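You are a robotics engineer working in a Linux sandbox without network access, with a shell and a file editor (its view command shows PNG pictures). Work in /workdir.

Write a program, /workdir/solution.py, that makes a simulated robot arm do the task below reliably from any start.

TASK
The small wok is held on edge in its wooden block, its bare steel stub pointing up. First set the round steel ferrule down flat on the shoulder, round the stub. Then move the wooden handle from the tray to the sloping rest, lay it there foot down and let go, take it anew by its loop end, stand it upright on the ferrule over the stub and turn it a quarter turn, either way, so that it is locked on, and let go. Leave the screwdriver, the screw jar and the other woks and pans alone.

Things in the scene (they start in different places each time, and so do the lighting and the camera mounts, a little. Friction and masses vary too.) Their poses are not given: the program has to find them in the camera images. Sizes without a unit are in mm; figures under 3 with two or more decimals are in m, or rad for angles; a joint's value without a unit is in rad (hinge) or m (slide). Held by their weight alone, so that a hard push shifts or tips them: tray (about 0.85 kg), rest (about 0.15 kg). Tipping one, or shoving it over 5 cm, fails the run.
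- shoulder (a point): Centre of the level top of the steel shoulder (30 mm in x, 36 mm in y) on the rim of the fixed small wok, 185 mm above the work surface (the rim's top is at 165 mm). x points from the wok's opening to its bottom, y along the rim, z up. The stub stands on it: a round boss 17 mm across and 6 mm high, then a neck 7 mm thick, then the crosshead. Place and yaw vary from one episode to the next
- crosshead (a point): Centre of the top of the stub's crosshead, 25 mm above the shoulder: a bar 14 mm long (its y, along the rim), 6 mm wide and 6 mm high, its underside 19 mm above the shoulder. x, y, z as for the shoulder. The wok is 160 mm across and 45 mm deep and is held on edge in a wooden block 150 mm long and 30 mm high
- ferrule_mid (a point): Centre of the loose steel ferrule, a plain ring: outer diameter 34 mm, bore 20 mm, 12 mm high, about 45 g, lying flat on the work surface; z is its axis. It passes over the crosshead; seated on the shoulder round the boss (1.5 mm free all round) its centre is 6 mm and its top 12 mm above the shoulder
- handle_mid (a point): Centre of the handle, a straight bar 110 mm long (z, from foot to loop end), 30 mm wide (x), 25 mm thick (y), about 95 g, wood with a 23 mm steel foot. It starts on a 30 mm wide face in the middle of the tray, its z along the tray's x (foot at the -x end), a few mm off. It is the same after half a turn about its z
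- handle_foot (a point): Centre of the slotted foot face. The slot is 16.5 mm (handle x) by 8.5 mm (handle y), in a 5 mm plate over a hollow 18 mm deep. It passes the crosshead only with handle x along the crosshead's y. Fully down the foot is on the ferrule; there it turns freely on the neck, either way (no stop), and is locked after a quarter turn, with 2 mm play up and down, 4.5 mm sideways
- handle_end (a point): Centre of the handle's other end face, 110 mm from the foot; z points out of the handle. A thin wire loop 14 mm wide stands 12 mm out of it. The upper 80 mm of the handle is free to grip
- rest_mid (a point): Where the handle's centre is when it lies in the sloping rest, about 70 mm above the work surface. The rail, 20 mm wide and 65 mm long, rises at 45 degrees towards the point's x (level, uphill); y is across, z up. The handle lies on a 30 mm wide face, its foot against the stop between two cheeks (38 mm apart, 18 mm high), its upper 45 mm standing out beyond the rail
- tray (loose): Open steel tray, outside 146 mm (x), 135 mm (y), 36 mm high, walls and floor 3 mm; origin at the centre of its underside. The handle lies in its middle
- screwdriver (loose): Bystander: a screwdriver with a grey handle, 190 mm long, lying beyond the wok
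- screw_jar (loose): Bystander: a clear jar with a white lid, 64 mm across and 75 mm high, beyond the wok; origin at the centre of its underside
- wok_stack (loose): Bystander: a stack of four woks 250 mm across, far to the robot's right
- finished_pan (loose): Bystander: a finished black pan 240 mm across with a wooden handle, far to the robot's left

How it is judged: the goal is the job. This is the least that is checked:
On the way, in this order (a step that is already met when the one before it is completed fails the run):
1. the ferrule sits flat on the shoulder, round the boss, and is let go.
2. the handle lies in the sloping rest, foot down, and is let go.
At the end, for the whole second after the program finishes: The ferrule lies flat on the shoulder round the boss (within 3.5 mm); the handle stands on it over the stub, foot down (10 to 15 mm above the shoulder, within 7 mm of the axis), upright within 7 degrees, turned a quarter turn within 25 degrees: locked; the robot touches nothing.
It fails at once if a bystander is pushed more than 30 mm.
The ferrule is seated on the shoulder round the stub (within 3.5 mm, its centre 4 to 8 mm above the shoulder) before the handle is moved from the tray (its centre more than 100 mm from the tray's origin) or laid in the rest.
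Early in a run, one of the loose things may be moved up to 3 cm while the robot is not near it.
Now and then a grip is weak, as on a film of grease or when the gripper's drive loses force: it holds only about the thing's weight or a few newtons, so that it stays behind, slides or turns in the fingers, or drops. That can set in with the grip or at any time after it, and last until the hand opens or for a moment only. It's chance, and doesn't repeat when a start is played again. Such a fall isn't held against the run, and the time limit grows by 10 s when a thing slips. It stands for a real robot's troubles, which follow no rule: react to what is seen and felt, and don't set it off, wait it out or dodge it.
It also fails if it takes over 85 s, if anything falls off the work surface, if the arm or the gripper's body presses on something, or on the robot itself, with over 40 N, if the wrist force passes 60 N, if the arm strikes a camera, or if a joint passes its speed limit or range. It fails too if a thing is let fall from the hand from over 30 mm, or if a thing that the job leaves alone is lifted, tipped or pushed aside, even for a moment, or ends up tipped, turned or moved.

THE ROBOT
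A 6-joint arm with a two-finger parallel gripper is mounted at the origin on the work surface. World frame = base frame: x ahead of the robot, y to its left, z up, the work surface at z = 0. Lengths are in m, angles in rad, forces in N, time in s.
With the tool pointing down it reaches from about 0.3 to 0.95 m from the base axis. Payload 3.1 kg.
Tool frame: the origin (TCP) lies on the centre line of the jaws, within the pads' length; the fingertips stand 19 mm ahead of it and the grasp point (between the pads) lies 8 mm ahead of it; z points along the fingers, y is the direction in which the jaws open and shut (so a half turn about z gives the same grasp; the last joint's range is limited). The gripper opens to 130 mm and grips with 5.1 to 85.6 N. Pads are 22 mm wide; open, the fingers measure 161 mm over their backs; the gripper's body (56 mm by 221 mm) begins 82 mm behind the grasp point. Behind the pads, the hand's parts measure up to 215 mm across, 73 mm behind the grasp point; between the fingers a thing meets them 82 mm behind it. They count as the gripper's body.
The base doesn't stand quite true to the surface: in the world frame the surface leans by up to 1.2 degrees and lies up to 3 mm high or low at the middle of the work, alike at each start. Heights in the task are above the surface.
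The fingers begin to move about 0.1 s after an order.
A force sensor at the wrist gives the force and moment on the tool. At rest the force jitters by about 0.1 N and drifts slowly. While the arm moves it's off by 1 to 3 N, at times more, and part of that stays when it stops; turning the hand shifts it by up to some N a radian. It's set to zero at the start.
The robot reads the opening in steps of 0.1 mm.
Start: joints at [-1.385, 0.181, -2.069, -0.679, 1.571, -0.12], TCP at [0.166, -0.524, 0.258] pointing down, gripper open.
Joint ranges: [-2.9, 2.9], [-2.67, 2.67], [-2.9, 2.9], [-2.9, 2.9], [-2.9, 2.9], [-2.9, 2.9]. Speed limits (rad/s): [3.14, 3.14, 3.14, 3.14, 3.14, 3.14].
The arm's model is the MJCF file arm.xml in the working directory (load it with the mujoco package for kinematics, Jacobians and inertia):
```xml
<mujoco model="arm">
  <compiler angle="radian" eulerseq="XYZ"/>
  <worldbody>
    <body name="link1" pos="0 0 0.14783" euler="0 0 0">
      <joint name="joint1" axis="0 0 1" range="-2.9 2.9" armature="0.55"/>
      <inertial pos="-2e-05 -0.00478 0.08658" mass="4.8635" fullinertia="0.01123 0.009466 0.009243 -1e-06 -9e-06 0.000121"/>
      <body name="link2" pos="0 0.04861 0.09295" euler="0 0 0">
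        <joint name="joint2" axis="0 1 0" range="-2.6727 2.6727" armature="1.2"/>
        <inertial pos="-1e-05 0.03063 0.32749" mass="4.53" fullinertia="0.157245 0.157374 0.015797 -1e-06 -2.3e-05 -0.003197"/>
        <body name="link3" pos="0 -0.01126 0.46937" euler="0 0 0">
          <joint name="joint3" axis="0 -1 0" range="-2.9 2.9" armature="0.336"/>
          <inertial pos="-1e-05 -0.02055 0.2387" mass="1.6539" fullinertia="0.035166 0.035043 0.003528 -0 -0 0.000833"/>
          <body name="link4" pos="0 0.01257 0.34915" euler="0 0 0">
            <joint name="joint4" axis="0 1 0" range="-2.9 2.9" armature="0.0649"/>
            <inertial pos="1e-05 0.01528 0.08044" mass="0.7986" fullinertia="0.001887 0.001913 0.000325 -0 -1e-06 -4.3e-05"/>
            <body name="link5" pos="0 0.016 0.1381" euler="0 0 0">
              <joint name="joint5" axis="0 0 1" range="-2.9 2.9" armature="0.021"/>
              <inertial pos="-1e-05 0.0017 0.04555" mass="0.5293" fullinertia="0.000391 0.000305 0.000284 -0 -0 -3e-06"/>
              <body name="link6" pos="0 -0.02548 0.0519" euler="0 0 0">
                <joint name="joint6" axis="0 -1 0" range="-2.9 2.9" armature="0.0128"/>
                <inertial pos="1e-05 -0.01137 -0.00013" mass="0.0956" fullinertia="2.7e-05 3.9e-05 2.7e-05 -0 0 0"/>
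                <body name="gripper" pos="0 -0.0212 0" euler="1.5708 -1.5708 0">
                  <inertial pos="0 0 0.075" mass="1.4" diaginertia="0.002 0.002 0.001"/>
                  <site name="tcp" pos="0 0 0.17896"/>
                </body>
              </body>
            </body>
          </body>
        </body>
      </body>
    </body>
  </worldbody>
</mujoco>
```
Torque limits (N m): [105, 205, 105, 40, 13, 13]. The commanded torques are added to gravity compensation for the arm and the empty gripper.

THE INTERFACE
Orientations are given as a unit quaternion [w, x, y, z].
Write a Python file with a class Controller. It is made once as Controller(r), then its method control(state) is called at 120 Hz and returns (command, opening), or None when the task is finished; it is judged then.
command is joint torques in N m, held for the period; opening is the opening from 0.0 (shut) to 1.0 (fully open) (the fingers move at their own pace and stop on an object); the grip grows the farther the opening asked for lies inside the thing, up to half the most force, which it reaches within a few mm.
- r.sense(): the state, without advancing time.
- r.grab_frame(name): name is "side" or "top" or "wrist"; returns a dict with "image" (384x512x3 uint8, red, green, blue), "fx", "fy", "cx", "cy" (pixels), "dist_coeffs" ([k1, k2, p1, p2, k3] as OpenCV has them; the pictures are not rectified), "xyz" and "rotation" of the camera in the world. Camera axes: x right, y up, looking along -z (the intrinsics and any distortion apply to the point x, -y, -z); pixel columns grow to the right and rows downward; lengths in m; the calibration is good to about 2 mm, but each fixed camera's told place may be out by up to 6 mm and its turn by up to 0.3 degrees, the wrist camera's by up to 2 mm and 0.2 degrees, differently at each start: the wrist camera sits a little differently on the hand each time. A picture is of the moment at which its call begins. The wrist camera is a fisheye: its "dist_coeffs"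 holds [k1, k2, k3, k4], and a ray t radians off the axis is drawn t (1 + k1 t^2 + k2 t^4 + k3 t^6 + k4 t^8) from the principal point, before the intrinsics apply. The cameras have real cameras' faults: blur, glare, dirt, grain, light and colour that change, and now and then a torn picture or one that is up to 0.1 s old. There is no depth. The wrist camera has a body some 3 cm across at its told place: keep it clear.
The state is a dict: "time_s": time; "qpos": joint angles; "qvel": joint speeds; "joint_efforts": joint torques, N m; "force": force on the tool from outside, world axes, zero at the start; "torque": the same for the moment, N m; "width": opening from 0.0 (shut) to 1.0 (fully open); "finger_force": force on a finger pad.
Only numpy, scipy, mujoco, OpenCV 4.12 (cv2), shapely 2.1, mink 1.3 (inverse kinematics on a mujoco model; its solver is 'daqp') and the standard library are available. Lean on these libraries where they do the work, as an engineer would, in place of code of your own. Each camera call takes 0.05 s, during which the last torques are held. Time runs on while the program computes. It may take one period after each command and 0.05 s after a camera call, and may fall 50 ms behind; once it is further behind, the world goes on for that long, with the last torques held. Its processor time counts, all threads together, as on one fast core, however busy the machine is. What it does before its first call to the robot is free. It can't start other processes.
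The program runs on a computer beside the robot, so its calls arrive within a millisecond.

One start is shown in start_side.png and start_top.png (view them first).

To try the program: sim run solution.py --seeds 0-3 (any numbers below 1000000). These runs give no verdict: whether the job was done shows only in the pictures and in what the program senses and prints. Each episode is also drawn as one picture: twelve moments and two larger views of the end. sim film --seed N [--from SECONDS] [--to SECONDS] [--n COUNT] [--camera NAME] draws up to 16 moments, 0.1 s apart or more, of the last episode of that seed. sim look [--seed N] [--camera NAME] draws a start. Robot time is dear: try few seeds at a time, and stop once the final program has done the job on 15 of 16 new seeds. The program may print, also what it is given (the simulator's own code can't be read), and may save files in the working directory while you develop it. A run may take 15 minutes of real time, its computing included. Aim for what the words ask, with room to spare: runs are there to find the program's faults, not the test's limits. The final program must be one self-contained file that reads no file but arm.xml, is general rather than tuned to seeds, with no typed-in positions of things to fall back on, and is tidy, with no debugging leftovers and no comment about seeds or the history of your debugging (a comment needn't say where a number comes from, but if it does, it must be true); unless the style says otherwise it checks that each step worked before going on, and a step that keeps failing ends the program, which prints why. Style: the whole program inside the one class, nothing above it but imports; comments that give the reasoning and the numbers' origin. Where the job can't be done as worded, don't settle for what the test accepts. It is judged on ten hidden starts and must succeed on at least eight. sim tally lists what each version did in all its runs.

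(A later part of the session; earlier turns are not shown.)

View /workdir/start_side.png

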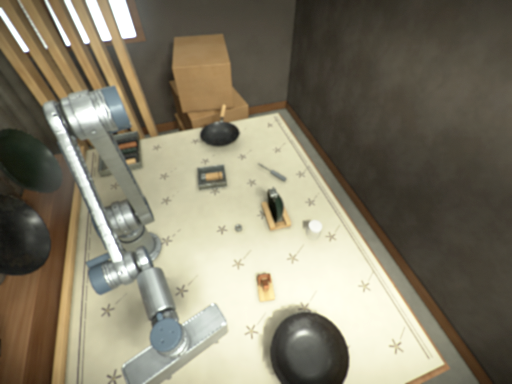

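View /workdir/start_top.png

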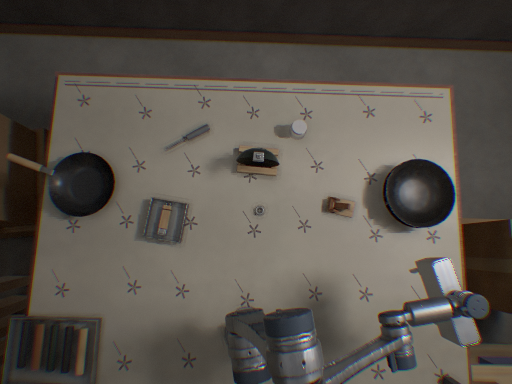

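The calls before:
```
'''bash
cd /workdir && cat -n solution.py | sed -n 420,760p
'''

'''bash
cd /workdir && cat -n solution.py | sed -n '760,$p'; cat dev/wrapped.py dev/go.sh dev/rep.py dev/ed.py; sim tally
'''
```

```text
   420	        for step in ((0, 0), (-0.15, 0), (0, 0.2), (0, -0.2), (0.2, 0)):
   421	            if found is not None:
   422	                break
   423	            rough = yield from self.look_for(shapes, self.lost_at + step, 0.0, 0.2, 0.22)
   424	            if rough is not None:
   425	                found = yield from self.look_for(shapes, rough[1][:2, 3], yaw, 0.08, 0.03)
   426	        if found is None:
   427	            raise self.GiveUp(f"the {name} is nowhere to be seen")
   428	        self.lost_at = None
   429	        return found
   430	
   431	    def look_for(self, shapes, place, yaw, up, extent):
   432	        """One look from `up` above a place (higher if the wok is in the way), `extent` around."""
   433	        below = self.frame([*place, shapes[0].height], np.eye(3))
   434	        stance = self.over(below, yaw, up, ahead=-self.EYE)
   435	        stance[:2] *= max(1.0, 0.3 / np.linalg.norm(stance[:2]))  # the arm reaches no nearer
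   436	        while self.clearance([stance]) < 0.02:
   437	            stance[2] += 0.02
   438	        yield from self.travel(stance)
   439	        view = yield from self.look()
   440	        # What is seen of the wok and the rest must not be taken for the thing.
   441	        others = [(self.wok_hull, self.stub)] + [(self.rest_shape, self.rest)] * (shapes[0] is not self.rest_shape)
   442	        best, found = 0.0, None
   443	        for shape in shapes:
   444	            for likeness, start in self.spot(shape, view, place, (extent, extent), [], shape.candidates):
   445	                if likeness < 0.25 or self.distance(start[None, :3, 3], others) < 0.004:
   446	                    continue
   447	                for flip in shape.flips:
   448	                    pose, quality, evidence = self.match(shape, start, view, shape.reach, np.add(shape.twists, flip))
   449	                    if quality > shape.least and evidence > best and self.foot_is_steel(shape, pose, view):
   450	                        best, found = evidence, (shape, pose, view)
   451	        return found
   452	
   453	    def foot_is_steel(self, shape, pose, view):
   454	        """For a handle, whether the colours agree on which end is which; its outline barely tells."""
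   455	        if shape.foot is None:
   456	            return True
   457	        xs = [-0.05, -0.044, -0.038, *np.linspace(-0.025, 0.03, 7)]  # three rows on steel, the others on wood
   458	        points = np.array([[(x, y, shape.thickness / 2) for y in (-0.007, 0, 0.007)] for x in xs])
   459	        rows = self.redness(self.sample(view.image, self.project(view, points @ pose[:3, :3].T + pose[:3, 3]))).mean(1)
   460	        return np.median(rows[3:]) - rows[:3].max() > 0.22
   461	
   462	    def choose(self, ways, stances_of, name):
   463	        """The first way of reaching a thing that has room, or else the one with the most."""
   464	        rooms = []
   465	        for way in ways:
   466	            stances = stances_of(way)
   467	            rooms.append(self.clearance(stances) if all(map(self.reachable, stances)) else -1.0)
   468	            if rooms[-1] > 0.01:
   469	                return way
   470	        if max(rooms) < 0.002:
   471	            raise self.GiveUp(f"the {name} lies where the hand has no room")
   472	        return ways[np.argmax(rooms)]
   473	
   474	    def approach(self, stance, name):
   475	        """Brings the open hand round a thing, the last 12 mm by feel."""
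   476	        fingers = self.hand(stance)[:3, 2]
   477	        yield from self.move(stance - np.r_[0.012 * fingers, 0, 0], pace=0.8)
   478	        if (yield from self.creep(0.012, fingers, push=6.0)) and np.linalg.norm(self.stance - stance) > 0.005:
   479	            yield from self.move(self.backed(0.05))
   480	            raise self.Setback(f"the fingers met something on the way to the {name}")
   481	
   482	    def holding(self):
   483	        return self.held is not None and self.state["width"] * self.STROKE > self.held.width - 0.004
   484	
   485	    def grasp(self, name, shapes, pose, lift):
   486	        """Shuts the hand on a thing and lifts it; a thing that is not held firmly is put back."""
   487	        self.opening = 0.0
   488	        yield from self.pause(0.25)
   489	        for _ in range(10):
   490	            before = self.state["width"]
   491	            yield from self.pause(0.07)
   492	            if abs(before - self.state["width"]) * self.STROKE < 0.0003:
   493	                break
   494	        width = self.state["width"] * self.STROKE
   495	        shape = min(shapes, key=lambda shape: abs(shape.width - width))
   496	        if abs(shape.width - width) > 0.0025:
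   497	            yield from self.release()
   498	            yield from self.move(self.backed(0.05))
   499	            raise self.Setback(f"the fingers shut to {width * 1e3:.0f} mm, not on the {name}")
   500	        if name == "handle":
   501	            self.handle_shape = shape
   502	        # The pads square the thing up, which leaves free only its pitch and place between them.
   503	        grip = np.linalg.inv(self.hand(self.stance)) @ pose
   504	        x, y = grip[:3, 0] * [1, 0, 1] / np.hypot(grip[0, 0], grip[2, 0]), [0, np.sign(grip[1, 1]), 0]
   505	        grip = self.frame(grip[:3, 3] * [1, 0, 1], np.c_[x, y, np.cross(x, y)])
   506	        self.held = SimpleNamespace(name=name, shape=shape, width=width, grip=grip, landing=pose[:2, 3])
   507	        if lift:
   508	            yield from self.move(self.lifted(lift), pace=0.7)
   509	            slipped, _ = yield from self.check_grip()
   510	            if slipped or self.state["finger_force"] < self.FIRM:
   511	                yield from self.creep(lift, speed=0.04)
   512	                yield from self.release()
   513	                yield from self.move(self.backed(0.05))
   514	                raise self.Setback(f"the grip on the {name} was weak, so it was put back")
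   515	            self.lost_at = None
   516	
   517	    def release(self):
   518	        self.held = None
   519	        self.opening = self.GAP / self.STROKE
   520	        yield from self.pause(0.4)
   521	
   522	    def check_held(self):
   523	        if not self.holding():
   524	            name, self.lost_at = self.held.name, self.held.landing
   525	            yield from self.release()
   526	            raise self.Setback(f"the {name} slipped out of the hand")
   527	
   528	    def check_grip(self):
   529	        """Measures the held thing's pose in the hand anew. Returns whether it slipped, and the view."""
   530	        yield from self.check_held()
   531	        view = yield from self.look()
   532	        yield from self.check_held()
   533	        before = self.held.grip
   534	        self.held.grip = self.grip_in(view, self.held.shape, before)
   535	        change = np.linalg.inv(before) @ self.held.grip
   536	        return np.hypot(change[0, 3], change[2, 3]) > 0.006 or abs(change[0, 2]) > 0.12, view
   537	
   538	    def grip_in(self, view, shape, grip):
   539	        """Between the pads a thing can only slide in the tool's x and z and turn about its y."""
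   540	        pivot = self.frame([0, 0, self.PAD], np.eye(3))
   541	
   542	        def best(degrees, xs, ys, zs, spread, reaches):
   543	            poses = [view.tool @ pivot @ self.frame([0, 0, 0], self.turn("y", a)) @ np.linalg.inv(pivot) @ grip
   544	                     for a in np.radians(degrees)]
   545	            starts = self.scan(shape, poses, self.shifts(view.tool[:3, :3], xs, ys, zs), [view])[:5]
   546	            return self.best_fit(shape, starts, [view], spread, reaches)
   547	
   548	        # One picture tells depth poorly, so the known depth stands unless a slip fits clearly better.
   549	        spread = [*(0.002 - 0.0016 * abs(grip[2, :3])), 0.005, 0.02, 0.01]
   550	        ys = (-0.003, 0.003, 0.001)
   551	        kept = best([0], (0, 0, 1), ys, (0, 0, 1), spread, (2, 1.5, 1.5))
   552	        near = best(np.arange(-6, 7, 1.5), (-0.005, 0.005, 0.001), ys, (0, 0, 1), spread, (2, 1.5, 1.5))
   553	        kept = self.prefer(kept, near, 0.05)
   554	        y = (np.linalg.inv(view.tool) @ kept[0])[1, 3] - grip[1, 3]
   555	        slipped = best([*range(-88, -48, 8), *range(-48, 49, 3), *range(56, 89, 8)],
   556	                       (-0.012, 0.012, 0.0015), (y, y, 1), (-0.018, 0.03, 0.003),
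   557	                       [0.005, 0.001, 0.005, 0.005, 0.1, 0.01], (3, 2, 1.5, 1.5))
   558	        pose = self.prefer(kept, slipped, 0.25)[0]
   559	        if shape is not self.ring and abs(pose[:3, 0] @ view.tool[:3, 2]) > 0.8:
   560	            # Held by its end, the handle may sit a degree askew: the foot's own edges place the foot.
   561	            pose = self.fit(shape.foot, pose, [view], [1e-4, 0.002, 0.002, 1e-4, 1e-4, 1e-4], (2, 1.5, 1.5))[0]
   562	        return np.linalg.inv(view.tool) @ pose
   563	
   564	    def insert(self, seat, catch, tolerance):
   565	        """Lowers the held thing over the stub; the crosshead's top is `catch` above its seat.
   566	
   567	        After a miss the grip is measured again and places round about are tried; 1.6 mm apart,
   568	        they cannot step over the 2.5 mm of room that the slot leaves.
   569	        """
   570	        rotation, hover = self.turn("z", self.heading(self.stub)), catch + 0.018
   571	        circle = np.array([(np.cos(a), np.sin(a), 0) for a in np.pi / 4 * np.array([0, 4, 2, 6, 1, 5, 3, 7])])
   572	        centre = np.zeros((1, 3))
   573	        for offsets in (centre, [*centre, *0.0016 * circle], [*centre, *0.0031 * circle]):
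   574	            seat = yield from self.line_up(seat, hover)
   575	            up = hover
   576	            for offset in offsets:
   577	                short = yield from self.lower(seat, rotation @ offset, up, -0.006)
   578	                if short < tolerance:
   579	                    return
   580	                up = short + 0.0025
   581	            # The camera hardly sees how far the thing stands out of the hand. Setting it down on
   582	            # the crosshead, 6.5 mm off centre, tells that, and so whether it was seated after all.
   583	            top = yield from self.lower(seat, rotation @ [0, 0.0065, 0], short + catch + 0.003, catch - 0.015)
   584	            if self.held.shape is self.ring:  # a ring cannot slide far and still be held
   585	                seat[2, 3] += top - catch
   586	            else:
   587	                self.held.grip[:3, 3] -= self.hand(self.stance)[2, :3] * (top - catch)
   588	            if top - short > catch - tolerance:
   589	                if (yield from self.lower(seat, rotation @ offsets[-1], catch + 0.003, -0.006)) < tolerance:
   590	                    return
   591	            yield from self.move(np.r_[self.stance[:2], self.carrying(seat, hover)[2], self.stance[3:]])
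   592	        raise self.GiveUp(f"the {self.held.name} does not go down over the stub")
   593	
   594	    def line_up(self, seat, hover):
   595	        """Measures the grip in front of the wok, against the cloth. Returns the seat to aim at."""
   596	        forward = self.stub[:3, 0] * [1, 1, 0]
   597	        for _ in range(2):  # after a slip the hand leans anew, and the thing may slip again
   598	            stance = self.carrying(seat, hover)
   599	            heading = self.turn("z", stance[3])[:, 0]
   600	            crosswise = heading @ forward < 0.5
   601	            yield from self.travel(stance - np.r_[0.08 * forward + 0.06 * crosswise * heading, 0, 0])
   602	            slipped, view = yield from self.check_grip()
   603	            if not slipped:
   604	                break
   605	        if self.held.shape is self.ring and not self.ring_seatable():
   606	            yield from self.set_ferrule_down()
   607	            raise self.Setback("the ferrule slipped too far in the hand and was put down")
   608	        if crosswise:  # the mount's error cancels only if the stub is seen at this heading too
   609	            stub, _, _ = self.match(self.wok_shape, self.stub, view, 0.004, [0], height=1e-4)
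   610	            seat = self.frame([*stub[:2, 3], seat[2, 3]], seat[:3, :3])
   611	        return seat
   612	
   613	    def lower(self, seat, offset, start, end):
   614	        """Lowers the held thing from one height over its seat to another; returns where it stopped."""
   615	        above = self.carrying(seat, start) + [*offset, 0, 0]
   616	        if above[2] > self.stance[2] + 0.001:
   617	            yield from self.move(self.lifted(above[2] - self.stance[2]), pace=0.6)
   618	        yield from self.move(above, pace=0.6)
   619	        touched = yield from self.creep(start - end)
   620	        yield from self.check_held()
   621	        if not touched:  # a weak grip lets the thing be pushed up unfelt: see how far
   622	            view = yield from self.look()
   623	            shape, pose = self.held.shape, view.tool @ self.held.grip
   624	            starts = self.scan(shape, [pose], self.shifts(np.eye(3), (0, 0, 1), (0, 0, 1), (0, 0.03, 0.001)), [view])
   625	            self.held.grip = np.linalg.inv(view.tool) @ starts[0]
   626	        return self.stance[2] - self.carrying(seat)[2]
   627	
   628	    def ring_seatable(self):
   629	        """Whether the ring, set level, is reached with a fair lean and the tips above its bottom."""
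   630	        stance = self.carrying(np.eye(4))
   631	        tips = (self.hand(stance) @ [0, 0, self.TIP, 1])[2] - 0.011 * abs(np.sin(stance[4]))
   632	        return abs(stance[4]) < 0.6 and tips > -0.008
   633	
   634	    def set_ferrule_down(self):
   635	        """Puts the ring on the cloth in front of the wok, to be taken anew."""
   636	        self.ferrule = self.on_shoulder() @ self.frame([-0.15, 0, -0.185], np.eye(3))
   637	        stance = self.carrying(self.ferrule, 0.02)
   638	        stance[4] = np.clip(stance[4], -0.2, 0.7)
   639	        yield from self.travel(stance)
   640	        yield from self.creep(0.04)
   641	        yield from self.release()
   642	        yield from self.move(self.lifted(0.04))
   643	
   644	    # ------------------------------------------------------------------ geometry
   645	
   646	    @staticmethod
   647	    def turn(axis, angle):
   648	        return Rotation.from_euler(axis, angle).as_matrix()
   649	
   650	    @staticmethod
   651	    def frame(position, rotation):
   652	        pose = np.eye(4)
   653	        pose[:3, :3], pose[:3, 3] = rotation, position
   654	        return pose
   655	
   656	    @staticmethod
   657	    def heading(pose):
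   658	        return np.arctan2(pose[1, 0], pose[0, 0])
   659	
   660	    @staticmethod
   661	    def wrap(angle):
   662	        return (angle + np.pi) % (2 * np.pi) - np.pi
   663	
   664	    def hand(self, stance):
   665	        rotation = Rotation.from_euler("ZY", [stance[3], -stance[4]]).as_matrix()
   666	        return self.frame(stance[:3], rotation * [1, -1, -1])
   667	
   668	    def facing(self, yaw, position):
   669	        """The yaw, give or take whole turns, that suits the last joint at a position."""
   670	        bearing = np.arctan2(position[1], position[0])
   671	        return bearing + self.wrap(yaw - bearing)
   672	
   673	    @staticmethod
   674	    def stance_yaw(pose):
   675	        """The heading that has the pose's y on its left."""
   676	        return np.arctan2(-pose[0, 1], pose[1, 1])
   677	
   678	    def stance_of(self, tool):
   679	        yaw = self.facing(self.stance_yaw(tool) + np.pi, tool[:3, 3])
   680	        return np.r_[tool[:3, 3], yaw, np.arctan2(tool[2, 0], -tool[2, 2])]
   681	
   682	    def over(self, pose, yaw, up, ahead=0.0, left=0.0):
   683	        position = pose[:3, 3] + self.turn("z", yaw) @ [ahead, left, up]
   684	        return np.r_[position, self.facing(yaw, position), 0.0]
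   685	
   686	    def reaching(self, point, yaw, pitch, short):
   687	        """The stance whose grasp point is `short` of a point, along the fingers."""
   688	        stance = np.r_[point, self.facing(yaw, point), pitch]
   689	        stance[:3] -= (self.PAD + short) * self.hand(stance)[:3, 2]
   690	        return stance
   691	
   692	    def carrying(self, pose, up=0.0):
   693	        """The stance that brings the held thing to `up` above a pose."""
   694	        stance = self.stance_of(pose @ np.linalg.inv(self.held.grip))
   695	        stance[4] = np.clip(stance[4], -0.9, 0.9)  # leaning further, the hand would be in its own way
   696	        stance[:3] = pose[:3, 3] - self.hand(stance)[:3, :3] @ self.held.grip[:3, 3] + [0, 0, up]
   697	        return stance
   698	
   699	    def clearance(self, stances):
   700	        """The least distance, over the stances, from the hand and its load to wok, tray and rest."""
   701	        points = self.hand_points
   702	        if self.held is not None:
   703	            points = np.vstack([points, self.held.shape.point[::4] @ self.held.grip[:3, :3].T + self.held.grip[:3, 3]])
   704	        points = np.vstack([points @ tool[:3, :3].T + tool[:3, 3] for tool in map(self.hand, stances)])
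   705	        return self.distance(points, [(self.wok_hull, self.stub), (self.tray_hull, self.tray),
   706	                                      (self.rest_shape, self.rest)])
   707	
   708	    @staticmethod
   709	    def distance(points, things):
   710	        """The least distance from the points to the boxes of some (shape, pose) pairs."""
   711	        least = np.inf
   712	        for shape, pose in things:
   713	            local = (points - pose[:3, 3]) @ pose[:3, :3]
   714	            for middle, axes, half in zip(shape.data.geom_xpos, shape.data.geom_xmat, shape.model.geom_size):
   715	                outside = np.maximum(abs((local - middle) @ axes.reshape(3, 3)) - half, 0)
   716	                least = min(least, np.linalg.norm(outside, axis=1).min())
   717	        return least
   718	
   719	    @staticmethod
   720	    def shifts(axes, *spans):
   721	        """A grid of translations along the axes; each span is (first, last, step)."""
   722	        steps = [np.arange(first, last + step / 2, step) for first, last, step in spans]
   723	        return np.array(list(itertools.product(*steps))) @ axes.T
   724	
   725	    def lifted(self, up):
   726	        return self.stance + [0, 0, up, 0, 0]
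   727	
   728	    def backed(self, back):
   729	        return self.stance - np.r_[back * self.hand(self.stance)[:3, 2], 0, 0]
   730	
   731	    # ------------------------------------------------------------------ motion
   732	
   733	    def tool(self, q=None):
   734	        self.data.qpos[:] = self.state["qpos"] if q is None else q
   735	        mujoco.mj_kinematics(self.model, self.data)
   736	        return self.frame(self.data.site_xpos[0], self.data.site_xmat[0].reshape(3, 3))
   737	
   738	    def joints_for(self, stance, q):
   739	        goal, q, jac = self.hand(stance), q.copy(), np.zeros((6, 6))
   740	        for _ in range(40):
   741	            now = self.tool(q)
   742	            error = np.r_[goal[:3, 3] - now[:3, 3],
   743	                          Rotation.from_matrix(goal[:3, :3] @ now[:3, :3].T).as_rotvec()]
   744	            if abs(error).max() < 1e-6 and (abs(q) < self.model.jnt_range[:, 1] - 0.05).all():
   745	                return q
   746	            mujoco.mj_comPos(self.model, self.data)
   747	            mujoco.mj_jacSite(self.model, self.data, jac[:3], jac[3:], 0)
   748	            step = np.linalg.solve(jac.T @ jac + 1e-6 * np.eye(6), jac.T @ error)
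   749	            q += step / max(1.0, abs(step).max() / 0.3)
   750	        raise self.GiveUp(f"the stance {np.round(stance, 2)} is out of the arm's reach")
   751	
   752	    def reachable(self, stance):
   753	        try:
   754	            q = self.q_ref
   755	            for between in np.linspace(self.stance, stance, 5)[1:]:
   756	                q = self.joints_for(between, q)
   757	        except self.GiveUp:
   758	            return False
   759	        return True
   760
```

```text
   760	
   761	    def torques(self, state):
   762	        q, rotor_speed = np.array(state["qpos"]), np.array(state["qvel"])
   763	        link_speed = (q - self.previous[1]) / max(state["time_s"] - self.previous[0], self.DT)
   764	        self.previous = (state["time_s"], q)
   765	        if self.coasting:  # joint friction holds the arm while the loop is not running
   766	            return np.zeros(6)
   767	        model, data = self.model, self.data
   768	        data.qpos[:], data.qvel[:] = q, 0
   769	        mujoco.mj_forward(model, data)
   770	        gravity = data.qfrc_bias.copy()
   771	        data.qvel[:], data.qacc[:] = self.v_ref, self.a_ref
   772	        mujoco.mj_inverse(model, data)
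   773	        # The gears have 3 to 6 mrad of backlash, and qvel is the rotor's speed while qpos is the
   774	        # link's angle. So the gains scale with the rotors' inertia, and both sides are damped.
   775	        rotor, error = model.dof_armature, self.q_ref - q
   776	        dry = self.DRY + self.DRY_PER_LOAD * abs(gravity)
   777	        self.integral = np.clip(self.integral + self.INTEGRAL_GAIN * rotor * error * self.DT, -dry, dry)
   778	        link_speed += self.a_ref * self.DT / 2
   779	        feedback = rotor * (3500 * error + self.ROTOR_DAMPING * (self.v_ref - rotor_speed)
   780	                            + self.LINK_DAMPING * (self.v_ref - link_speed))
   781	        moving = np.tanh(self.v_ref / 0.01)
   782	        friction = dry * (0.85 * moving + 0.3 * (1 - abs(moving)) * np.tanh(error / 0.0005))
   783	        return data.qfrc_inverse - gravity + feedback + self.integral + friction + self.VISCOUS * self.v_ref
   784	
   785	    def pause(self, seconds):
   786	        end = self.state["time_s"] + seconds
   787	        while self.state["time_s"] < end:
   788	            yield
   789	
   790	    def settle(self):
   791	        """Waits until the hand has kept within 0.2 mm for 0.1 s, the age a picture may have."""
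   792	        trail = []
   793	        for _ in range(100):
   794	            trail = trail[-12:] + [self.tool()[:3, 3]]
   795	            if len(trail) > 12 and np.ptp(trail, axis=0).max() < 0.0002:
   796	                return
   797	            yield
   798	
   799	    def move(self, *stances, pace=1.0):
   800	        """Straight lines through the stances."""
   801	        corners = [self.stance, *stances]
   802	        yield from self.follow([np.linspace(a, b, 7) for a, b in itertools.pairwise(corners)], pace)
   803	
   804	    def follow(self, legs, pace):
   805	        """Runs each leg (a row of stances) with minimum jerk; legs overlap to round the corners."""
   806	        plan, q, end = [], self.q_ref, 0.0
   807	        for leg in legs:
   808	            path = [q]
   809	            for stance in leg[1:]:
   810	                path.append(self.joints_for(stance, path[-1]))
   811	            swing = abs(np.diff(path, axis=0)).max() * (len(leg) - 1)
   812	            length = np.linalg.norm(leg[-1][:3] - leg[0][:3])
   813	            # Minimum jerk peaks at 1.875 d/T and 5.8 d/T^2: keep to 2.1 rad/s, 8 rad/s^2, 2 m/s^2.
   814	            span = max(1.875 * swing / 2.1, np.sqrt(5.8 * swing / 8), np.sqrt(5.8 * length / 2), 0.15) / pace
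   815	            begin = end - 0.35 * min(span, plan[-1][1]) if plan else 0.0
   816	            plan.append((begin, span, CubicSpline(np.linspace(0, 1, len(leg)), np.array(path) - q)))
   817	            q, end = path[-1], begin + span
   818	        origin = self.q_ref
   819	        for t in np.arange(self.DT, end + self.DT, self.DT):
   820	            self.q_ref, self.v_ref, self.a_ref = origin.copy(), np.zeros(6), np.zeros(6)
   821	            for begin, span, spline in plan:
   822	                x = np.clip((t - begin) / span, 0, 1)
   823	                s = x ** 3 * (10 - 15 * x + 6 * x * x)
   824	                ds, dds = 30 * (x * (1 - x)) ** 2 / span, 60 * x * (1 - x) * (1 - 2 * x) / span ** 2
   825	                self.q_ref += spline(s)
   826	                self.v_ref += spline(s, 1) * ds
   827	                self.a_ref += spline(s, 2) * ds ** 2 + spline(s, 1) * dds
   828	            yield
   829	        self.q_ref, self.v_ref, self.a_ref = q, np.zeros(6), np.zeros(6)
   830	        self.stance = np.array(legs[-1][-1])
   831	
   832	    def travel(self, goal):
   833	        """Goes to a stance, no higher than it must; a load goes slowly, so as not to fly far."""
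   834	        start, pace = self.stance, 1.0 if self.held is None else 0.7
   835	        far = np.linalg.norm(goal[:2] - start[:2]) > 0.15
   836	        room = min(0.025, 0.9 * self.clearance([start, goal]))
   837	        if not far and self.clearance(np.linspace(start, goal, 10)) > room:
   838	            yield from self.move(goal, pace=pace)
   839	            return
   840	        for level in np.arange(max(start[2], goal[2], 0.13), 0.42, 0.015):
   841	            ends = [np.r_[stance[:2], level, stance[3:]] for stance in (start, goal)]
   842	            if self.clearance(np.linspace(*ends, 20)) > 0.025:
   843	                break
   844	        corners = itertools.pairwise([start, *ends, goal])
   845	        yield from self.move(*[b for a, b in corners if abs(b - a).max() > 1e-6], pace=pace)
   846	
   847	    def creep(self, distance, direction=(0, 0, -1), speed=0.025, push=2.5):
   848	        """Goes slowly, downwards by default, until the hand is pushed back; tells whether it was."""
   849	        yield from self.settle()
   850	        direction, unloaded = np.array(direction, float), np.mean(self.forces, axis=0)
   851	        gone, v, touched = 0.0, 0.0, False
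   852	        while gone < distance and not touched:
   853	            v = min(speed, v + 0.15 * self.DT)
   854	            gone += v * self.DT
   855	            self.stance = self.stance + np.r_[direction * v * self.DT, 0, 0]
   856	            q = self.joints_for(self.stance, self.q_ref)
   857	            self.q_ref, self.v_ref = q, (q - self.q_ref) / self.DT
   858	            yield
   859	            if (unloaded - np.mean(self.forces[-3:], axis=0)) @ direction > push:
   860	                v, self.v_ref = 0.0, np.zeros(6)
   861	                yield from self.pause(0.12)  # a touch stays, a jolt of the gears does not
   862	                touched = (unloaded - np.mean(self.forces[-8:], axis=0)) @ direction > push / 2
   863	        self.v_ref = np.zeros(6)
   864	        if touched:  # stop pressing
   865	            self.stance[:3] += direction * ((self.tool()[:3, 3] - self.stance[:3]) @ direction)
   866	            self.q_ref = self.joints_for(self.stance, self.q_ref)
   867	        return touched
   868	
   869	    # ------------------------------------------------------------------ shapes
   870	
   871	    def build_shapes(self):
   872	        """Models of the parts, in mm. Sizes the task does not give were measured in pictures."""
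   873	        level, slope = np.eye(3), self.turn("y", -self.SLOPE)
   874	        bowl = [(45 * (1 - r * r), 80 * r * np.cos(a), 80 * r * np.sin(a) - 100)
   875	                for r in (0.3, 0.7, 1) for a in np.arange(16) * np.pi / 8]
   876	        # The stub is the same after half a turn, so only headings away from the robot are searched.
   877	        # Of the shoulder only the top's border is fitted, inside its bevel; the sides are too dark.
   878	        border = [[*point, 0, *along, 0, 0, 0, 1, 0, 0, 1, 0, 1, 0] for side in (-1, 1) for a in np.linspace(-1, 1, 18)
   879	                  for point, along in (((14.7 * side, 16 * a), (0, 1)), ((13 * a, 17.7 * side), (1, 0)))]
   880	        self.wok_shape = self.shape(
   881	            [((-15, -18, -13), (15, 18, 0), level, self.STEEL, 0, 0),
   882	             ((-3, -7, 19), (3, 7, 25), level, self.STEEL, 2, 0),
   883	             ((-26, -75, -185), (-4, 75, -155), level, self.WOOD, 0, 0),
   884	             ((48, -75, -185), (70, 75, -155), level, self.WOOD, 0, 0)],
   885	            border, bowl, step=1.5, height=0.185, size=0.13, headings=range(-80, 81, 10))
   886	
   887	        self.wok_hull = self.shape([(low, high, level, self.BLACK, 0, 0) for low, high in (
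   888	            ((-15, -18, -20), (15, 18, 25)), ((-2, -55, -42), (25, 55, -20)),
   889	            ((-2, -82, -185), (47, 82, -42)), ((-26, -75, -185), (70, 75, -155)))])
   890	        self.ring, self.ring_on_rim = self.ring_model(level), self.ring_model(self.turn("y", np.pi / 2))
   891	
   892	        self.rest_shape = self.shape(
   893	            [((-52, -29.5, -70), (46.5, 29.5, -58), level, self.WOOD, 1, 0),
   894	             ((-55, -10, -20.5), (10, 10, -12.5), slope, self.DARK_WOOD, 1, 0),
   895	             ((-63, -24.5, -22), (-55, 24.5, 7.5), slope, self.DARK_WOOD, 1, 0),
   896	             ((-55, 19, -20.5), (-38, 24.5, 7), slope, self.DARK_WOOD, 1, 0),
   897	             ((-55, -24.5, -20.5), (-38, -19, 7), slope, self.DARK_WOOD, 1, 0)],
   898	            height=0.070, size=0.085)
   899	        # The tray's origin is put at the centre of the handle in it.
   900	        parts = [((-73, -67.5, -15), (73, 67.5, -12), self.SHEEN), ((-32, -15, -12), (55, 15, 13), self.WOOD),
   901	                 ((-73, -67.5, -12), (-70, 67.5, 21), self.STEEL), ((70, -67.5, -12), (73, 67.5, 21), self.STEEL),
   902	                 ((-73, -67.5, -12), (73, -64.5, 21), self.STEEL), ((-73, 64.5, -12), (73, 67.5, 21), self.STEEL)]
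   903	        parts = [(low, high, level, material, 0, 0) for low, high, material in parts]
   904	        self.tray_shape, self.tray_hull = self.shape(parts, height=0.015, size=0.11, shading=0.4), self.shape(parts[2:])
   905	        self.flat_handle, self.edge_handle = self.handle_model(30, 25), self.handle_model(25, 30)
   906	
   907	        # Points on the hand, in the tool's frame: fingertips, finger roots, body, camera.
   908	        blocks = [((-11, 11, 11), (33, 47, 14), (-15, 19, 17)), ((-11, 11, 11), (33, 75, 14), (-65, -35, 15)),
   909	                  ((-28, 28, 28), (0, 110, 11), (-134, -74, 30)), ((54, 84, 15), (0, 15, 15), (-175, -145, 30))]
   910	        half = np.vstack([self.shifts(level, *block) for block in blocks]) / 1e3
   911	        self.hand_points = np.vstack([half, half * [1, -1, 1]])
   912	
   913	    def ring_model(self, rotation):
   914	        """The ferrule, flat or on its rim. It is faceted: 16.6 mm is its mean outer radius."""
   915	        edges, bevel = [], 0.5
   916	        for radius, out, count in ((16.6, 1, 48), (9.9, -1, 32)):
   917	            for a, side in itertools.product(np.arange(count) * 2 * np.pi / count, (1, -1)):
   918	                radial, along, up = (rotation @ self.turn("z", a)).T
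   919	                if side * up[2] > 0.5:  # the top face's border is seen from every side
   920	                    edges.append([*(radius - out * bevel) * radial + 6 * up, *along, *up, *up, 0, 1, 0])
   921	                else:
   922	                    edges.append([*radius * radial + 6 * side * up, *along, *side * up, *out * radial, bevel, 0, 0])
   923	        boxes = [((10.4, -2.6, -5.8), (16, 2.6, 5.8), rotation @ self.turn("z", a), self.STEEL, 0, 0)
   924	                 for a in np.arange(20) * np.pi / 10]
   925	        if rotation[2, 2] > 0.5:
   926	            return self.shape(boxes, edges, height=0.006, size=0.032, shading=0.25, headings=[0],
   927	                              candidates=8, twists=[0], least=0.52, width=0.033)
   928	        edges += [[x, 16.6 * side, 0, 1, 0, 0, 0, 0, 1, 0, 0, 1, 0, 1, 0] for x in range(-5, 6) for side in (-1, 1)]
   929	        return self.shape(boxes, edges, height=0.0166, size=0.032, shading=0.4, headings=range(0, 180, 15), least=0.65)
   930	
   931	    def handle_model(self, width, thickness):
   932	        """x runs from the foot to the loop end, y across the jaws, z out of the upper face."""
   933	        y, z = width / 2, thickness / 2
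   934	        # Marks on the faces: both edges of a dark band, and where the steel foot ends.
   935	        marks = [[x, a, side * (z + proud), 0, side, 0, 0, 0, side, 0, 0, side, 0, 1, polarity]
   936	                 for x, proud, polarity in ((37.5, 0.3, 1), (41.5, 0, -1), (-32, 0, 0))
   937	                 for side in (-1, 1) for a in np.arange(3 - y, y - 2.9, 2)]
   938	        steel = ((-55, -y, -z), (-32, y, z), np.eye(3), self.STEEL, 1, 0.4)
   939	        wood = ((-32, 0.4 - y, 0.6 - z), (55, y - 0.4, z - 0.6), np.eye(3), self.WOOD)
   940	        # The wire loop: two posts and a gable, in the plane of the 30 mm faces.
   941	        roll, loop = self.turn("x", 0 if width > thickness else np.pi / 2), []
   942	        for side in (0, np.pi):
   943	            plane = roll @ self.turn("x", side)
   944	            loop += [((55, 5.3, -1.5), (64, 8.3, 1.5), plane, self.STEEL, 1, 0.5),
   945	                     ((60.5, -22.6, -1.5), (63.5, -15, 1.5), plane @ self.turn("z", np.pi / 9), self.STEEL, 1, 0.5)]
   946	        foot = self.shape([steel, (*wood, 0, 0)], step=1.2)
   947	        return self.shape([steel, (*wood, 2, 1.5), *loop], marks, step=1.5, height=z / 1e3, size=0.075, shading=0.0,
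   948	                          reach=(0.028, 0.004), flips=(0, 180), width=width / 1e3, thickness=thickness / 1e3, foot=foot)
   949	
   950	    def shape(self, boxes, edge_points=(), bowl=None, step=2.5, **traits):
   951	        """A solid for ray casting, and points along its edges for fitting.
   952	
   953	        A box is (low corner, high corner, rotation, material, edges, edge radius), with edges
   954	        0: not fitted, 1: fitted where they are on the outline, 2: between visible faces too.
   955	        An edge point is [position, direction, the normals of its two faces, radius, whether it
   956	        is fitted between visible faces, the sign of its step in brightness if that is known].
   957	        Traits: `height` of the origin above the surface; half the `size` of the search template,
   958	        its `headings`, the weight of `shading` against colour in it and how many `candidates` it
   959	        gives; the `reach`, `twists` and `flips` tried about each; the `least` share that must fit.
   960	        """
   961	        spec, paint, rows = mujoco.MjSpec(), [], list(edge_points)
   962	
   963	        def boxes_at(point):
   964	            return sum(((point @ box[2] > np.subtract(box[0], 0.7)) & (point @ box[2] < np.add(box[1], 0.7))).all()
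   965	                       for box in boxes)
   966	
   967	        for low, high, rotation, material, edges, radius in boxes:
   968	            middle, half = rotation @ np.add(low, high) / 2, np.subtract(high, low) / 2
   969	            spec.worldbody.add_geom(type=mujoco.mjtGeom.mjGEOM_BOX, size=half / 1e3, pos=middle / 1e3,
   970	                                    quat=Rotation.from_matrix(rotation).as_quat(scalar_first=True))
   971	            paint.append(material)
   972	            for i, s1, s2 in itertools.product(range(3 if edges else 0), (-1, 1), (-1, 1)):
< truncated lines 214-1428 >
... None]
        else:
            flat = cv2.projectPoints(rays.reshape(-1, 3), np.zeros(3), np.zeros(3), np.eye(3), view.k)[0]
        return flat.reshape(*rays.shape[:-1], 2) * view.focal + view.centre

    @staticmethod
    def sample(image, pixels):
        return cv2.remap(image, np.float32(pixels), None, cv2.INTER_LINEAR, borderMode=cv2.BORDER_REPLICATE)

    def spot(self, shape, view, centre, extent, taken=()):
        """Template search for a thing lying on the surface: rough (match, pose) pairs, best first."""
        cell, level = 0.003, 0.6 * shape.height + 0.008

        def grid(half):
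            x, y = (centre[i] + cell * np.arange(-int(half[i] / cell), int(half[i] / cell) + 1) for i in (0, 1))
            return np.stack(np.broadcast_arrays(x[:, None], y, level), axis=-1)

        plan = grid(np.add(extent, shape.size))
        pixels = self.project(view, plan)
        colour = self.sample(view.image, pixels) + 0.03
        seen = pixels[..., 1] < view.last_row
        colour /= np.median(colour[seen], axis=0)
        colour[~seen] = 1
        looks = np.dstack([shape.shading * np.log(colour.mean(2)).clip(-1.5, 0.3),
                           (3 * (colour[..., 0] - colour[..., 2]) / (colour[..., 0] + colour[..., 2] + 0.2)).clip(-0.3, 0.9)])
        patch, scores = grid((shape.size, shape.size)), []
        origin = np.array([*centre, shape.height])
        for heading in np.radians(shape.headings):
            rotation = self.turn("z", heading)
            geom, _ = self.cast(shape, (view.pose[:3, 3] - origin) @ rotation, (patch.reshape(-1, 3) - origin) @ rotation)
            template = (shape.paint[geom] * np.float32([shape.shading, 1])).reshape(*patch.shape[:2], 2)
            scores.append(cv2.matchTemplate(looks, cv2.GaussianBlur(template, (0, 0), 0.8), cv2.TM_CCOEFF_NORMED))
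        best, which, found = np.max(scores, axis=0), np.argmax(scores, axis=0), []
        places = plan[len(patch) // 2:, len(patch) // 2:, :2][:best.shape[0], :best.shape[1]]
        for pose, radius in taken:
            best[np.linalg.norm(places - pose[:2, 3], axis=2) < radius] = -1
        for _ in range(4):
            i, j = np.unravel_index(best.argmax(), best.shape)
            rotation = self.turn("z", np.radians(shape.headings[which[i, j]]))
            found.append((best[i, j], self.frame([*places[i, j], shape.height], rotation)))
            cv2.circle(best, (int(j), int(i)), 8, -1.0, -1)
        return found

    def outline(self, shape, pose, view):
        """The visible edge points: in the world, in pixels, their direction, and pixels per mm."""
        rotation, position = pose[:3, :3], pose[:3, 3]
        eye = (view.pose[:3, 3] - position) @ rotation
        sight = eye - shape.point
        sight /= np.linalg.norm(sight, axis=1, keepdims=True)
        f1, f2 = (sight * shape.n1).sum(1), (sight * shape.n2).sum(1)
        keep = (f1 * f2 < 0) | (shape.crease & (np.minimum(f1, f2) > 0.15))
        keep[keep] = self.cast(shape, eye, (shape.point + 2e-4 * (shape.n1 + shape.n2))[keep])[1] > -5e-4
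        # A rounded edge is seen where the line of sight grazes it.
        out = abs(f2)[:, None] * shape.n1 + abs(f1)[:, None] * shape.n2
        out /= np.linalg.norm(out, axis=1, keepdims=True) + 1e-9
        points = (shape.point + shape.radius * (out - shape.n1 - shape.n2))[keep] @ rotation.T + position
        pixels = self.project(view, points)
        along = self.project(view, points + 1e-3 * shape.tangent[keep] @ rotation.T) - pixels
        length = np.linalg.norm(along, axis=1) + 1e-9
        free = pixels[:, 1] < view.last_row
        return points[free], pixels[free], (along / length[:, None])[free], length[free], shape.polarity[keep][free]

    def scan(self, shape, poses, shifts, views):
        """Scores every pose at every shift by how the pictures' edges run along its outline.

        Returns the poses, each at its best shift, best first.
        """
        found = []
        for pose in poses:
            scores = np.zeros(len(shifts))
            for view in views:
                points, _, along, length, _ = self.outline(shape, pose, view)
                if len(points) >= 8:
                    slant = np.c_[along[:, 1] ** 2 - along[:, 0] ** 2, -2 * along[:, 0] * along[:, 1]]
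                    seen = self.sample(view.slant, self.project(view, points + shifts[:, None]))
                    scores += ((seen * slant).sum(2) - 0.1) @ length
            found.append((scores.max(), self.frame(pose[:3, 3] + shifts[scores.argmax()], pose[:3, :3])))
        return [pose for _, pose in sorted(found, key=lambda pair: -pair[0])]

    @staticmethod
    def on_surface(height=0.005, tilt=0.005, yaw=0.2):
        """How far a fit may stray for a thing that lies level: x, y, z, roll, pitch, yaw."""
        return [0.01, 0.01, height, tilt, tilt, yaw]

    def match(self, shape, guess, view, reach, twists, height=0.004):
        """The best fit within `reach` sideways of a guess, at some twists (degrees) about z."""
        shifts = self.shifts(np.eye(3), (-reach, reach, 0.002), (-reach, reach, 0.002), (0, 0, 1))
        poses = [self.frame(guess[:3, 3], self.turn("z", a) @ guess[:3, :3]) for a in np.radians(twists)]
        return self.best_fit(shape, self.scan(shape, poses, shifts, [view])[:2], [view], self.on_surface(height))[:2]

    def fit(self, shape, start, views, spread, reaches=(3, 2, 1.5, 1.5)):
        """Pulls an outline onto the nearest edges, looking `reaches` pixels far in turn.

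        `spread` weighs the start, as standard deviations along and about the thing's axes.
        Returns the pose and the share of the outline that then lies on an edge.
        """
        pose, trust = start, np.array(spread, float) ** -2
        for reach in reaches:
            parts = [self.edge_gaps(shape, pose, view, reach) for view in views]
            if not any(parts):
                return pose, 0.0
            jac, gap, weight, length = map(np.concatenate, zip(*filter(None, parts)))
            back = np.linalg.inv(pose) @ start
            back, x = np.r_[back[:3, 3], Rotation.from_matrix(back[:3, :3]).as_rotvec()], np.zeros(6)
            for _ in range(5):  # least squares, reweighted so that stray edges count little
                w = weight * length / (1 + ((gap - jac @ x) / (0.35 * reach)) ** 2)
                x = np.linalg.solve((jac.T * w) @ jac + np.diag(trust), (jac.T * w) @ gap + trust * back)
            pose = pose @ self.frame(x[:3], Rotation.from_rotvec(x[3:]).as_matrix())
        return pose, (weight * (abs(gap - jac @ x) < 0.8)) @ length / length.sum()

    def best_fit(self, shape, starts, views, spread, reaches=(3, 2, 1.5, 1.5)):
        """Fits from each start; returns the pose, share and evidence of the most evident fit.

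        Evidence is the length of outline on edges less what chance would give. Unlike the
        share, it does not favour poses that show little of the thing.
        """
        found = []
        for start in starts:
            pose, share = self.fit(shape, start, views, spread, reaches)
            parts = filter(None, (self.edge_gaps(shape, pose, view, 1.5) for view in views))
            evidence = sum((weight * np.exp(-2 * gap ** 2) - 0.25) @ length for _, gap, weight, length in parts)
            found.append((pose, share, evidence))
        return max(found, key=lambda fit: fit[2])

    @staticmethod
    def prefer(likely, other, margin=0.2):
        """The likely fit, unless the other has clearly more evidence."""
        return other if other[2] - likely[2] > margin * (abs(likely[2]) + 15) else likely

    def edge_gaps(self, shape, pose, view, reach):
        """Per outline point: the Jacobian and size of its gap to an edge, and two weights."""
        points, pixels, along, length, polarity = self.outline(shape, pose, view)
        if len(points) < 8:
            return None
        normal, offsets = along[:, ::-1] * [1, -1], np.arange(-reach - 1, reach + 1.01, 0.5)
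        line = pixels[:, None] + offsets[:, None] * normal[:, None]
        profile = sum(self.sample(view.image, line + a * along[:, None]) for a in (-1, 0, 1)) / 3
        change = profile[:, 2:] - profile[:, :-2]
        slope = np.linalg.norm(change, axis=2) * (change.sum(2) * polarity[:, None] >= 0)
        inner = slope[:, 1:-1]
        crests = inner * (inner >= slope[:, :-2]) * (inner > slope[:, 2:])
        i, best = np.arange(len(points)), (crests * np.exp(-0.5 * (offsets[2:-2] / reach) ** 2)).argmax(1)
        a, b, c = (slope[i, best + j] for j in range(3))
        gap = offsets[best + 2] + 0.25 * np.clip((a - c) / np.minimum(a - 2 * b + c, -1e-9), -1, 1)
        axes = pose[:3, :3].T[:, None]
        moves = np.concatenate([axes + 0 * points, np.cross(axes, points - pose[:3, 3])])
        jac = ((self.project(view, points + 1e-5 * moves) - pixels) * normal).sum(2).T / 1e-5
        strength = crests[i, best] ** 2
        return jac, gap, strength / (strength + view.faint ** 2), length

import pickle as _pk
_Base=Controller
class Controller(_Base):
    def __init__(s,r):
        super().__init__(r);s._f=None;s._log=[];s._n=0;s._depth=0
        np.set_printoptions(precision=1,suppress=True,linewidth=200)
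    def _put(s,*a):
        _pk.dump(a,s._f);s._f.flush()
    def _name(s,shape): return ([k for k,v in vars(s).items() if v is shape and k!='handle_shape']+['x'])[0]
    def view(s,shots):
        if s._f is None:
            n='data/r%04d.pk'%(int(abs(shots[0]['xyz'][0]*7e5+shots[0]['xyz'][1]*3e5))%10000);s._f=open(n,'wb');print(n)
        v=super().view(shots);v.id=s._n;s._n+=1;a,b,c=(x['image'] for x in shots)
        s._put('view',v.id,s.state['time_s'],dict(shots[1],image=np.maximum(np.minimum(a,b),np.minimum(np.maximum(a,b),c))),s.tool(),s.state['width']);s._put('log',s._log);s._log=[]
        return v
    def _rec(s,kind,shape,views,r):
        import sys
        if s._depth==0: s._put('fit',sys._getframe(2).f_code.co_name,s._name(shape),[v.id for v in views],r[0],r[1],s.state['time_s'])
    def fit(s,shape,start,views,*a,**k):
        r=super().fit(shape,start,views,*a,**k);s._rec('fit',shape,views,r);return r
    def match(s,shape,guess,view,*a,**k):
        s._depth+=1;r=super().match(shape,guess,view,*a,**k);s._depth-=1;s._rec('match',shape,[view],r);return r
    def best_fit(s,shape,starts,views,*a,**k):
        s._depth+=1;r=super().best_fit(shape,starts,views,*a,**k);s._depth-=1;s._rec('best',shape,views,r);return r
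    def grip_in(s,view,shape,grip):
        s._depth+=1;g=super().grip_in(view,shape,grip);q=s.fit(shape,view.tool@g,[view],[1e-6]*6,(1.5,))[1];s._depth-=1;s._rec('g',shape,[view],(view.tool@g,q));return g
    def creep(s,*a,**k):
        import sys
        who=sys._getframe(1).f_code.co_name;z=s.stance[2];r=yield from super().creep(*a,**k);s._put('note',s.state['time_s'],'creep %s %s went %.1f at %s'%(who,r,(z-s.stance[2])*1e3,s.tool()[:3,3]*1e3));return r
    def lower(s,*a,**k):
        r=yield from super().lower(*a,**k);s._put('note',s.state['time_s'],'lower %s short %.1f'%(np.array(a[1])*1e3,r*1e3));print('  lower %.1f'%(r*1e3));return r
    def control(s,st):
        try: o=super().control(st)
        except Exception:
            import traceback;print(traceback.format_exc());o=None
        if o is None: s._put('log',s._log);return None
        h=s.held
        if h is not getattr(s,'_h',None): s._h=h;s._t0=st['time_s'];s._k=getattr(s,'_k',0)+(h is not None)
        if h is not None and _DROP.get(s._k) and 0<st['time_s']-s._t0-_DROP[s._k]<.12: o=(o[0],(h.width+.004)/.13)
        s._log.append(np.r_[st['time_s'],st['qpos'],st['qvel'],s.q_ref,s.v_ref,s.a_ref,o[0],st['force'],st['torque'],st['width'],st['finger_force']]);return o
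_DROP={}
cd /workdir; f=dev/wrapped.py; [ -n "$2" ] && f=dev/forced_drop.py; (cat solution.py dev/wrap_tail.py; echo "_DROP={$2}") > $f; sim run $f --seeds $1
from lib import *
def load(n):
    R=[];f=open(n if '/' in n else 'data/r%s.pk'%n,'rb')
    while True:
        try: R.append(pickle.load(f))
        except EOFError: return R
def views(R):
    V={}
    for r in R:
        if r[0]=='view': v=V[r[1]]=c.view([r[3]]*3);v.tool=r[4];v.t=r[2];v.width=r[5];v.raw=r[3]['image']
    return V
if __name__=='__main__':
    R=load(sys.argv[1]);V=views(R);I=[];t0=float(sys.argv[2]) if len(sys.argv)>2 else 0
    for r in R:
        if r[0]=='note': print('%.1f'%r[1],r[2])
        if r[0]=='fit':
            if r[1]=='look_for' and r[5]<.45: continue
            v=V[r[3][-1]];G=np.linalg.inv(v.tool)@r[4]
            print('%.1f'%r[6],r[1],r[2],r[3],'q %.2f'%r[5],show(r[4]),'| hand %s pitch %.1f'%(G[:3,3]*1e3,np.degrees(np.arctan2(-G[2,0],G[0,0]))) if 'grip' in r[1] or 'held' in r[1] else '')
            if r[6]>=t0: I.append(draw(getattr(c,r[2]),r[4],v,size=260,txt='%.1f %s %.2f'%(r[6],r[1],r[5])))
    sheet(I[:36],6);pickle.dump((0,[x for r in R if r[0]=='log' for x in r[1]]),open('data/log.pkl','wb'))
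s=open('/workdir/solution.py').read()
def rep(a,b,n=1):
    global s
    assert s.count(a)==n,(s.count(a),a);s=s.replace(a,b)
def between(a,b,new):
    global s
    i=s.index(a);j=s.index(b,i);s=s[:i]+new+s[j:]
def save(): open('/workdir/solution.py','w').write(s)
versions 1-2: 2 runs
version 3, dev/p2.py: 1 runs, on seeds 1; peak wrist force 10 N, highest fall 0 mm, largest shift of a thing to be left alone 0 mm
version 4, dev/wrapped.py: 1 runs, on seeds 1; peak wrist force 7 N, highest fall 0 mm, largest shift of a thing to be left alone 0 mm
version 5, dev/wrapped.py: 6 runs, on seeds 2-7; peak wrist force 8 N, highest fall 0 mm, largest shift of a thing to be left alone 0 mm
version 6, dev/wrapped.py: 4 runs, on seeds 2,5,7-8; peak wrist force 8 N, highest fall 0 mm, largest shift of a thing to be left alone 0 mm
version 7, dev/wrapped.py: 6 runs, on seeds 9-14; peak wrist force 8 N, highest fall 0 mm, largest shift of a thing to be left alone 0 mm
version 8, dev/forced_drop.py: 1 runs, on seeds 14; peak wrist force 7 N, highest fall 200 mm, largest shift of a thing to be left alone 0 mm
version 9, dev/forced_drop.py: 1 runs, on seeds 15; peak wrist force 8 N, highest fall 21 mm, largest shift of a thing to be left alone 0 mm
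version 10, dev/forced_drop.py: 1 runs, on seeds 16; peak wrist force 8 N, highest fall 174 mm, largest shift of a thing to be left alone 0 mm
version 11, dev/forced_drop.py: 1 runs, on seeds 17; peak wrist force 7 N, highest fall 50 mm, largest shift of a thing to be left alone 0 mm
version 12, dev/forced_drop.py: 1 runs, on seeds 18; peak wrist force 8 N, highest fall 181 mm, largest shift of a thing to be left alone 0 mm
version 13, dev/forced_drop.py: 1 runs, on seeds 19; peak wrist force 8 N, highest fall 147 mm, largest shift of a thing to be left alone 0 mm
version 14, dev/forced_drop.py: 1 runs, on seeds 20; peak wrist force 63 N, highest fall 0 mm, largest shift of a thing to be left alone 0 mm
The program as it stands hasn't run.
```

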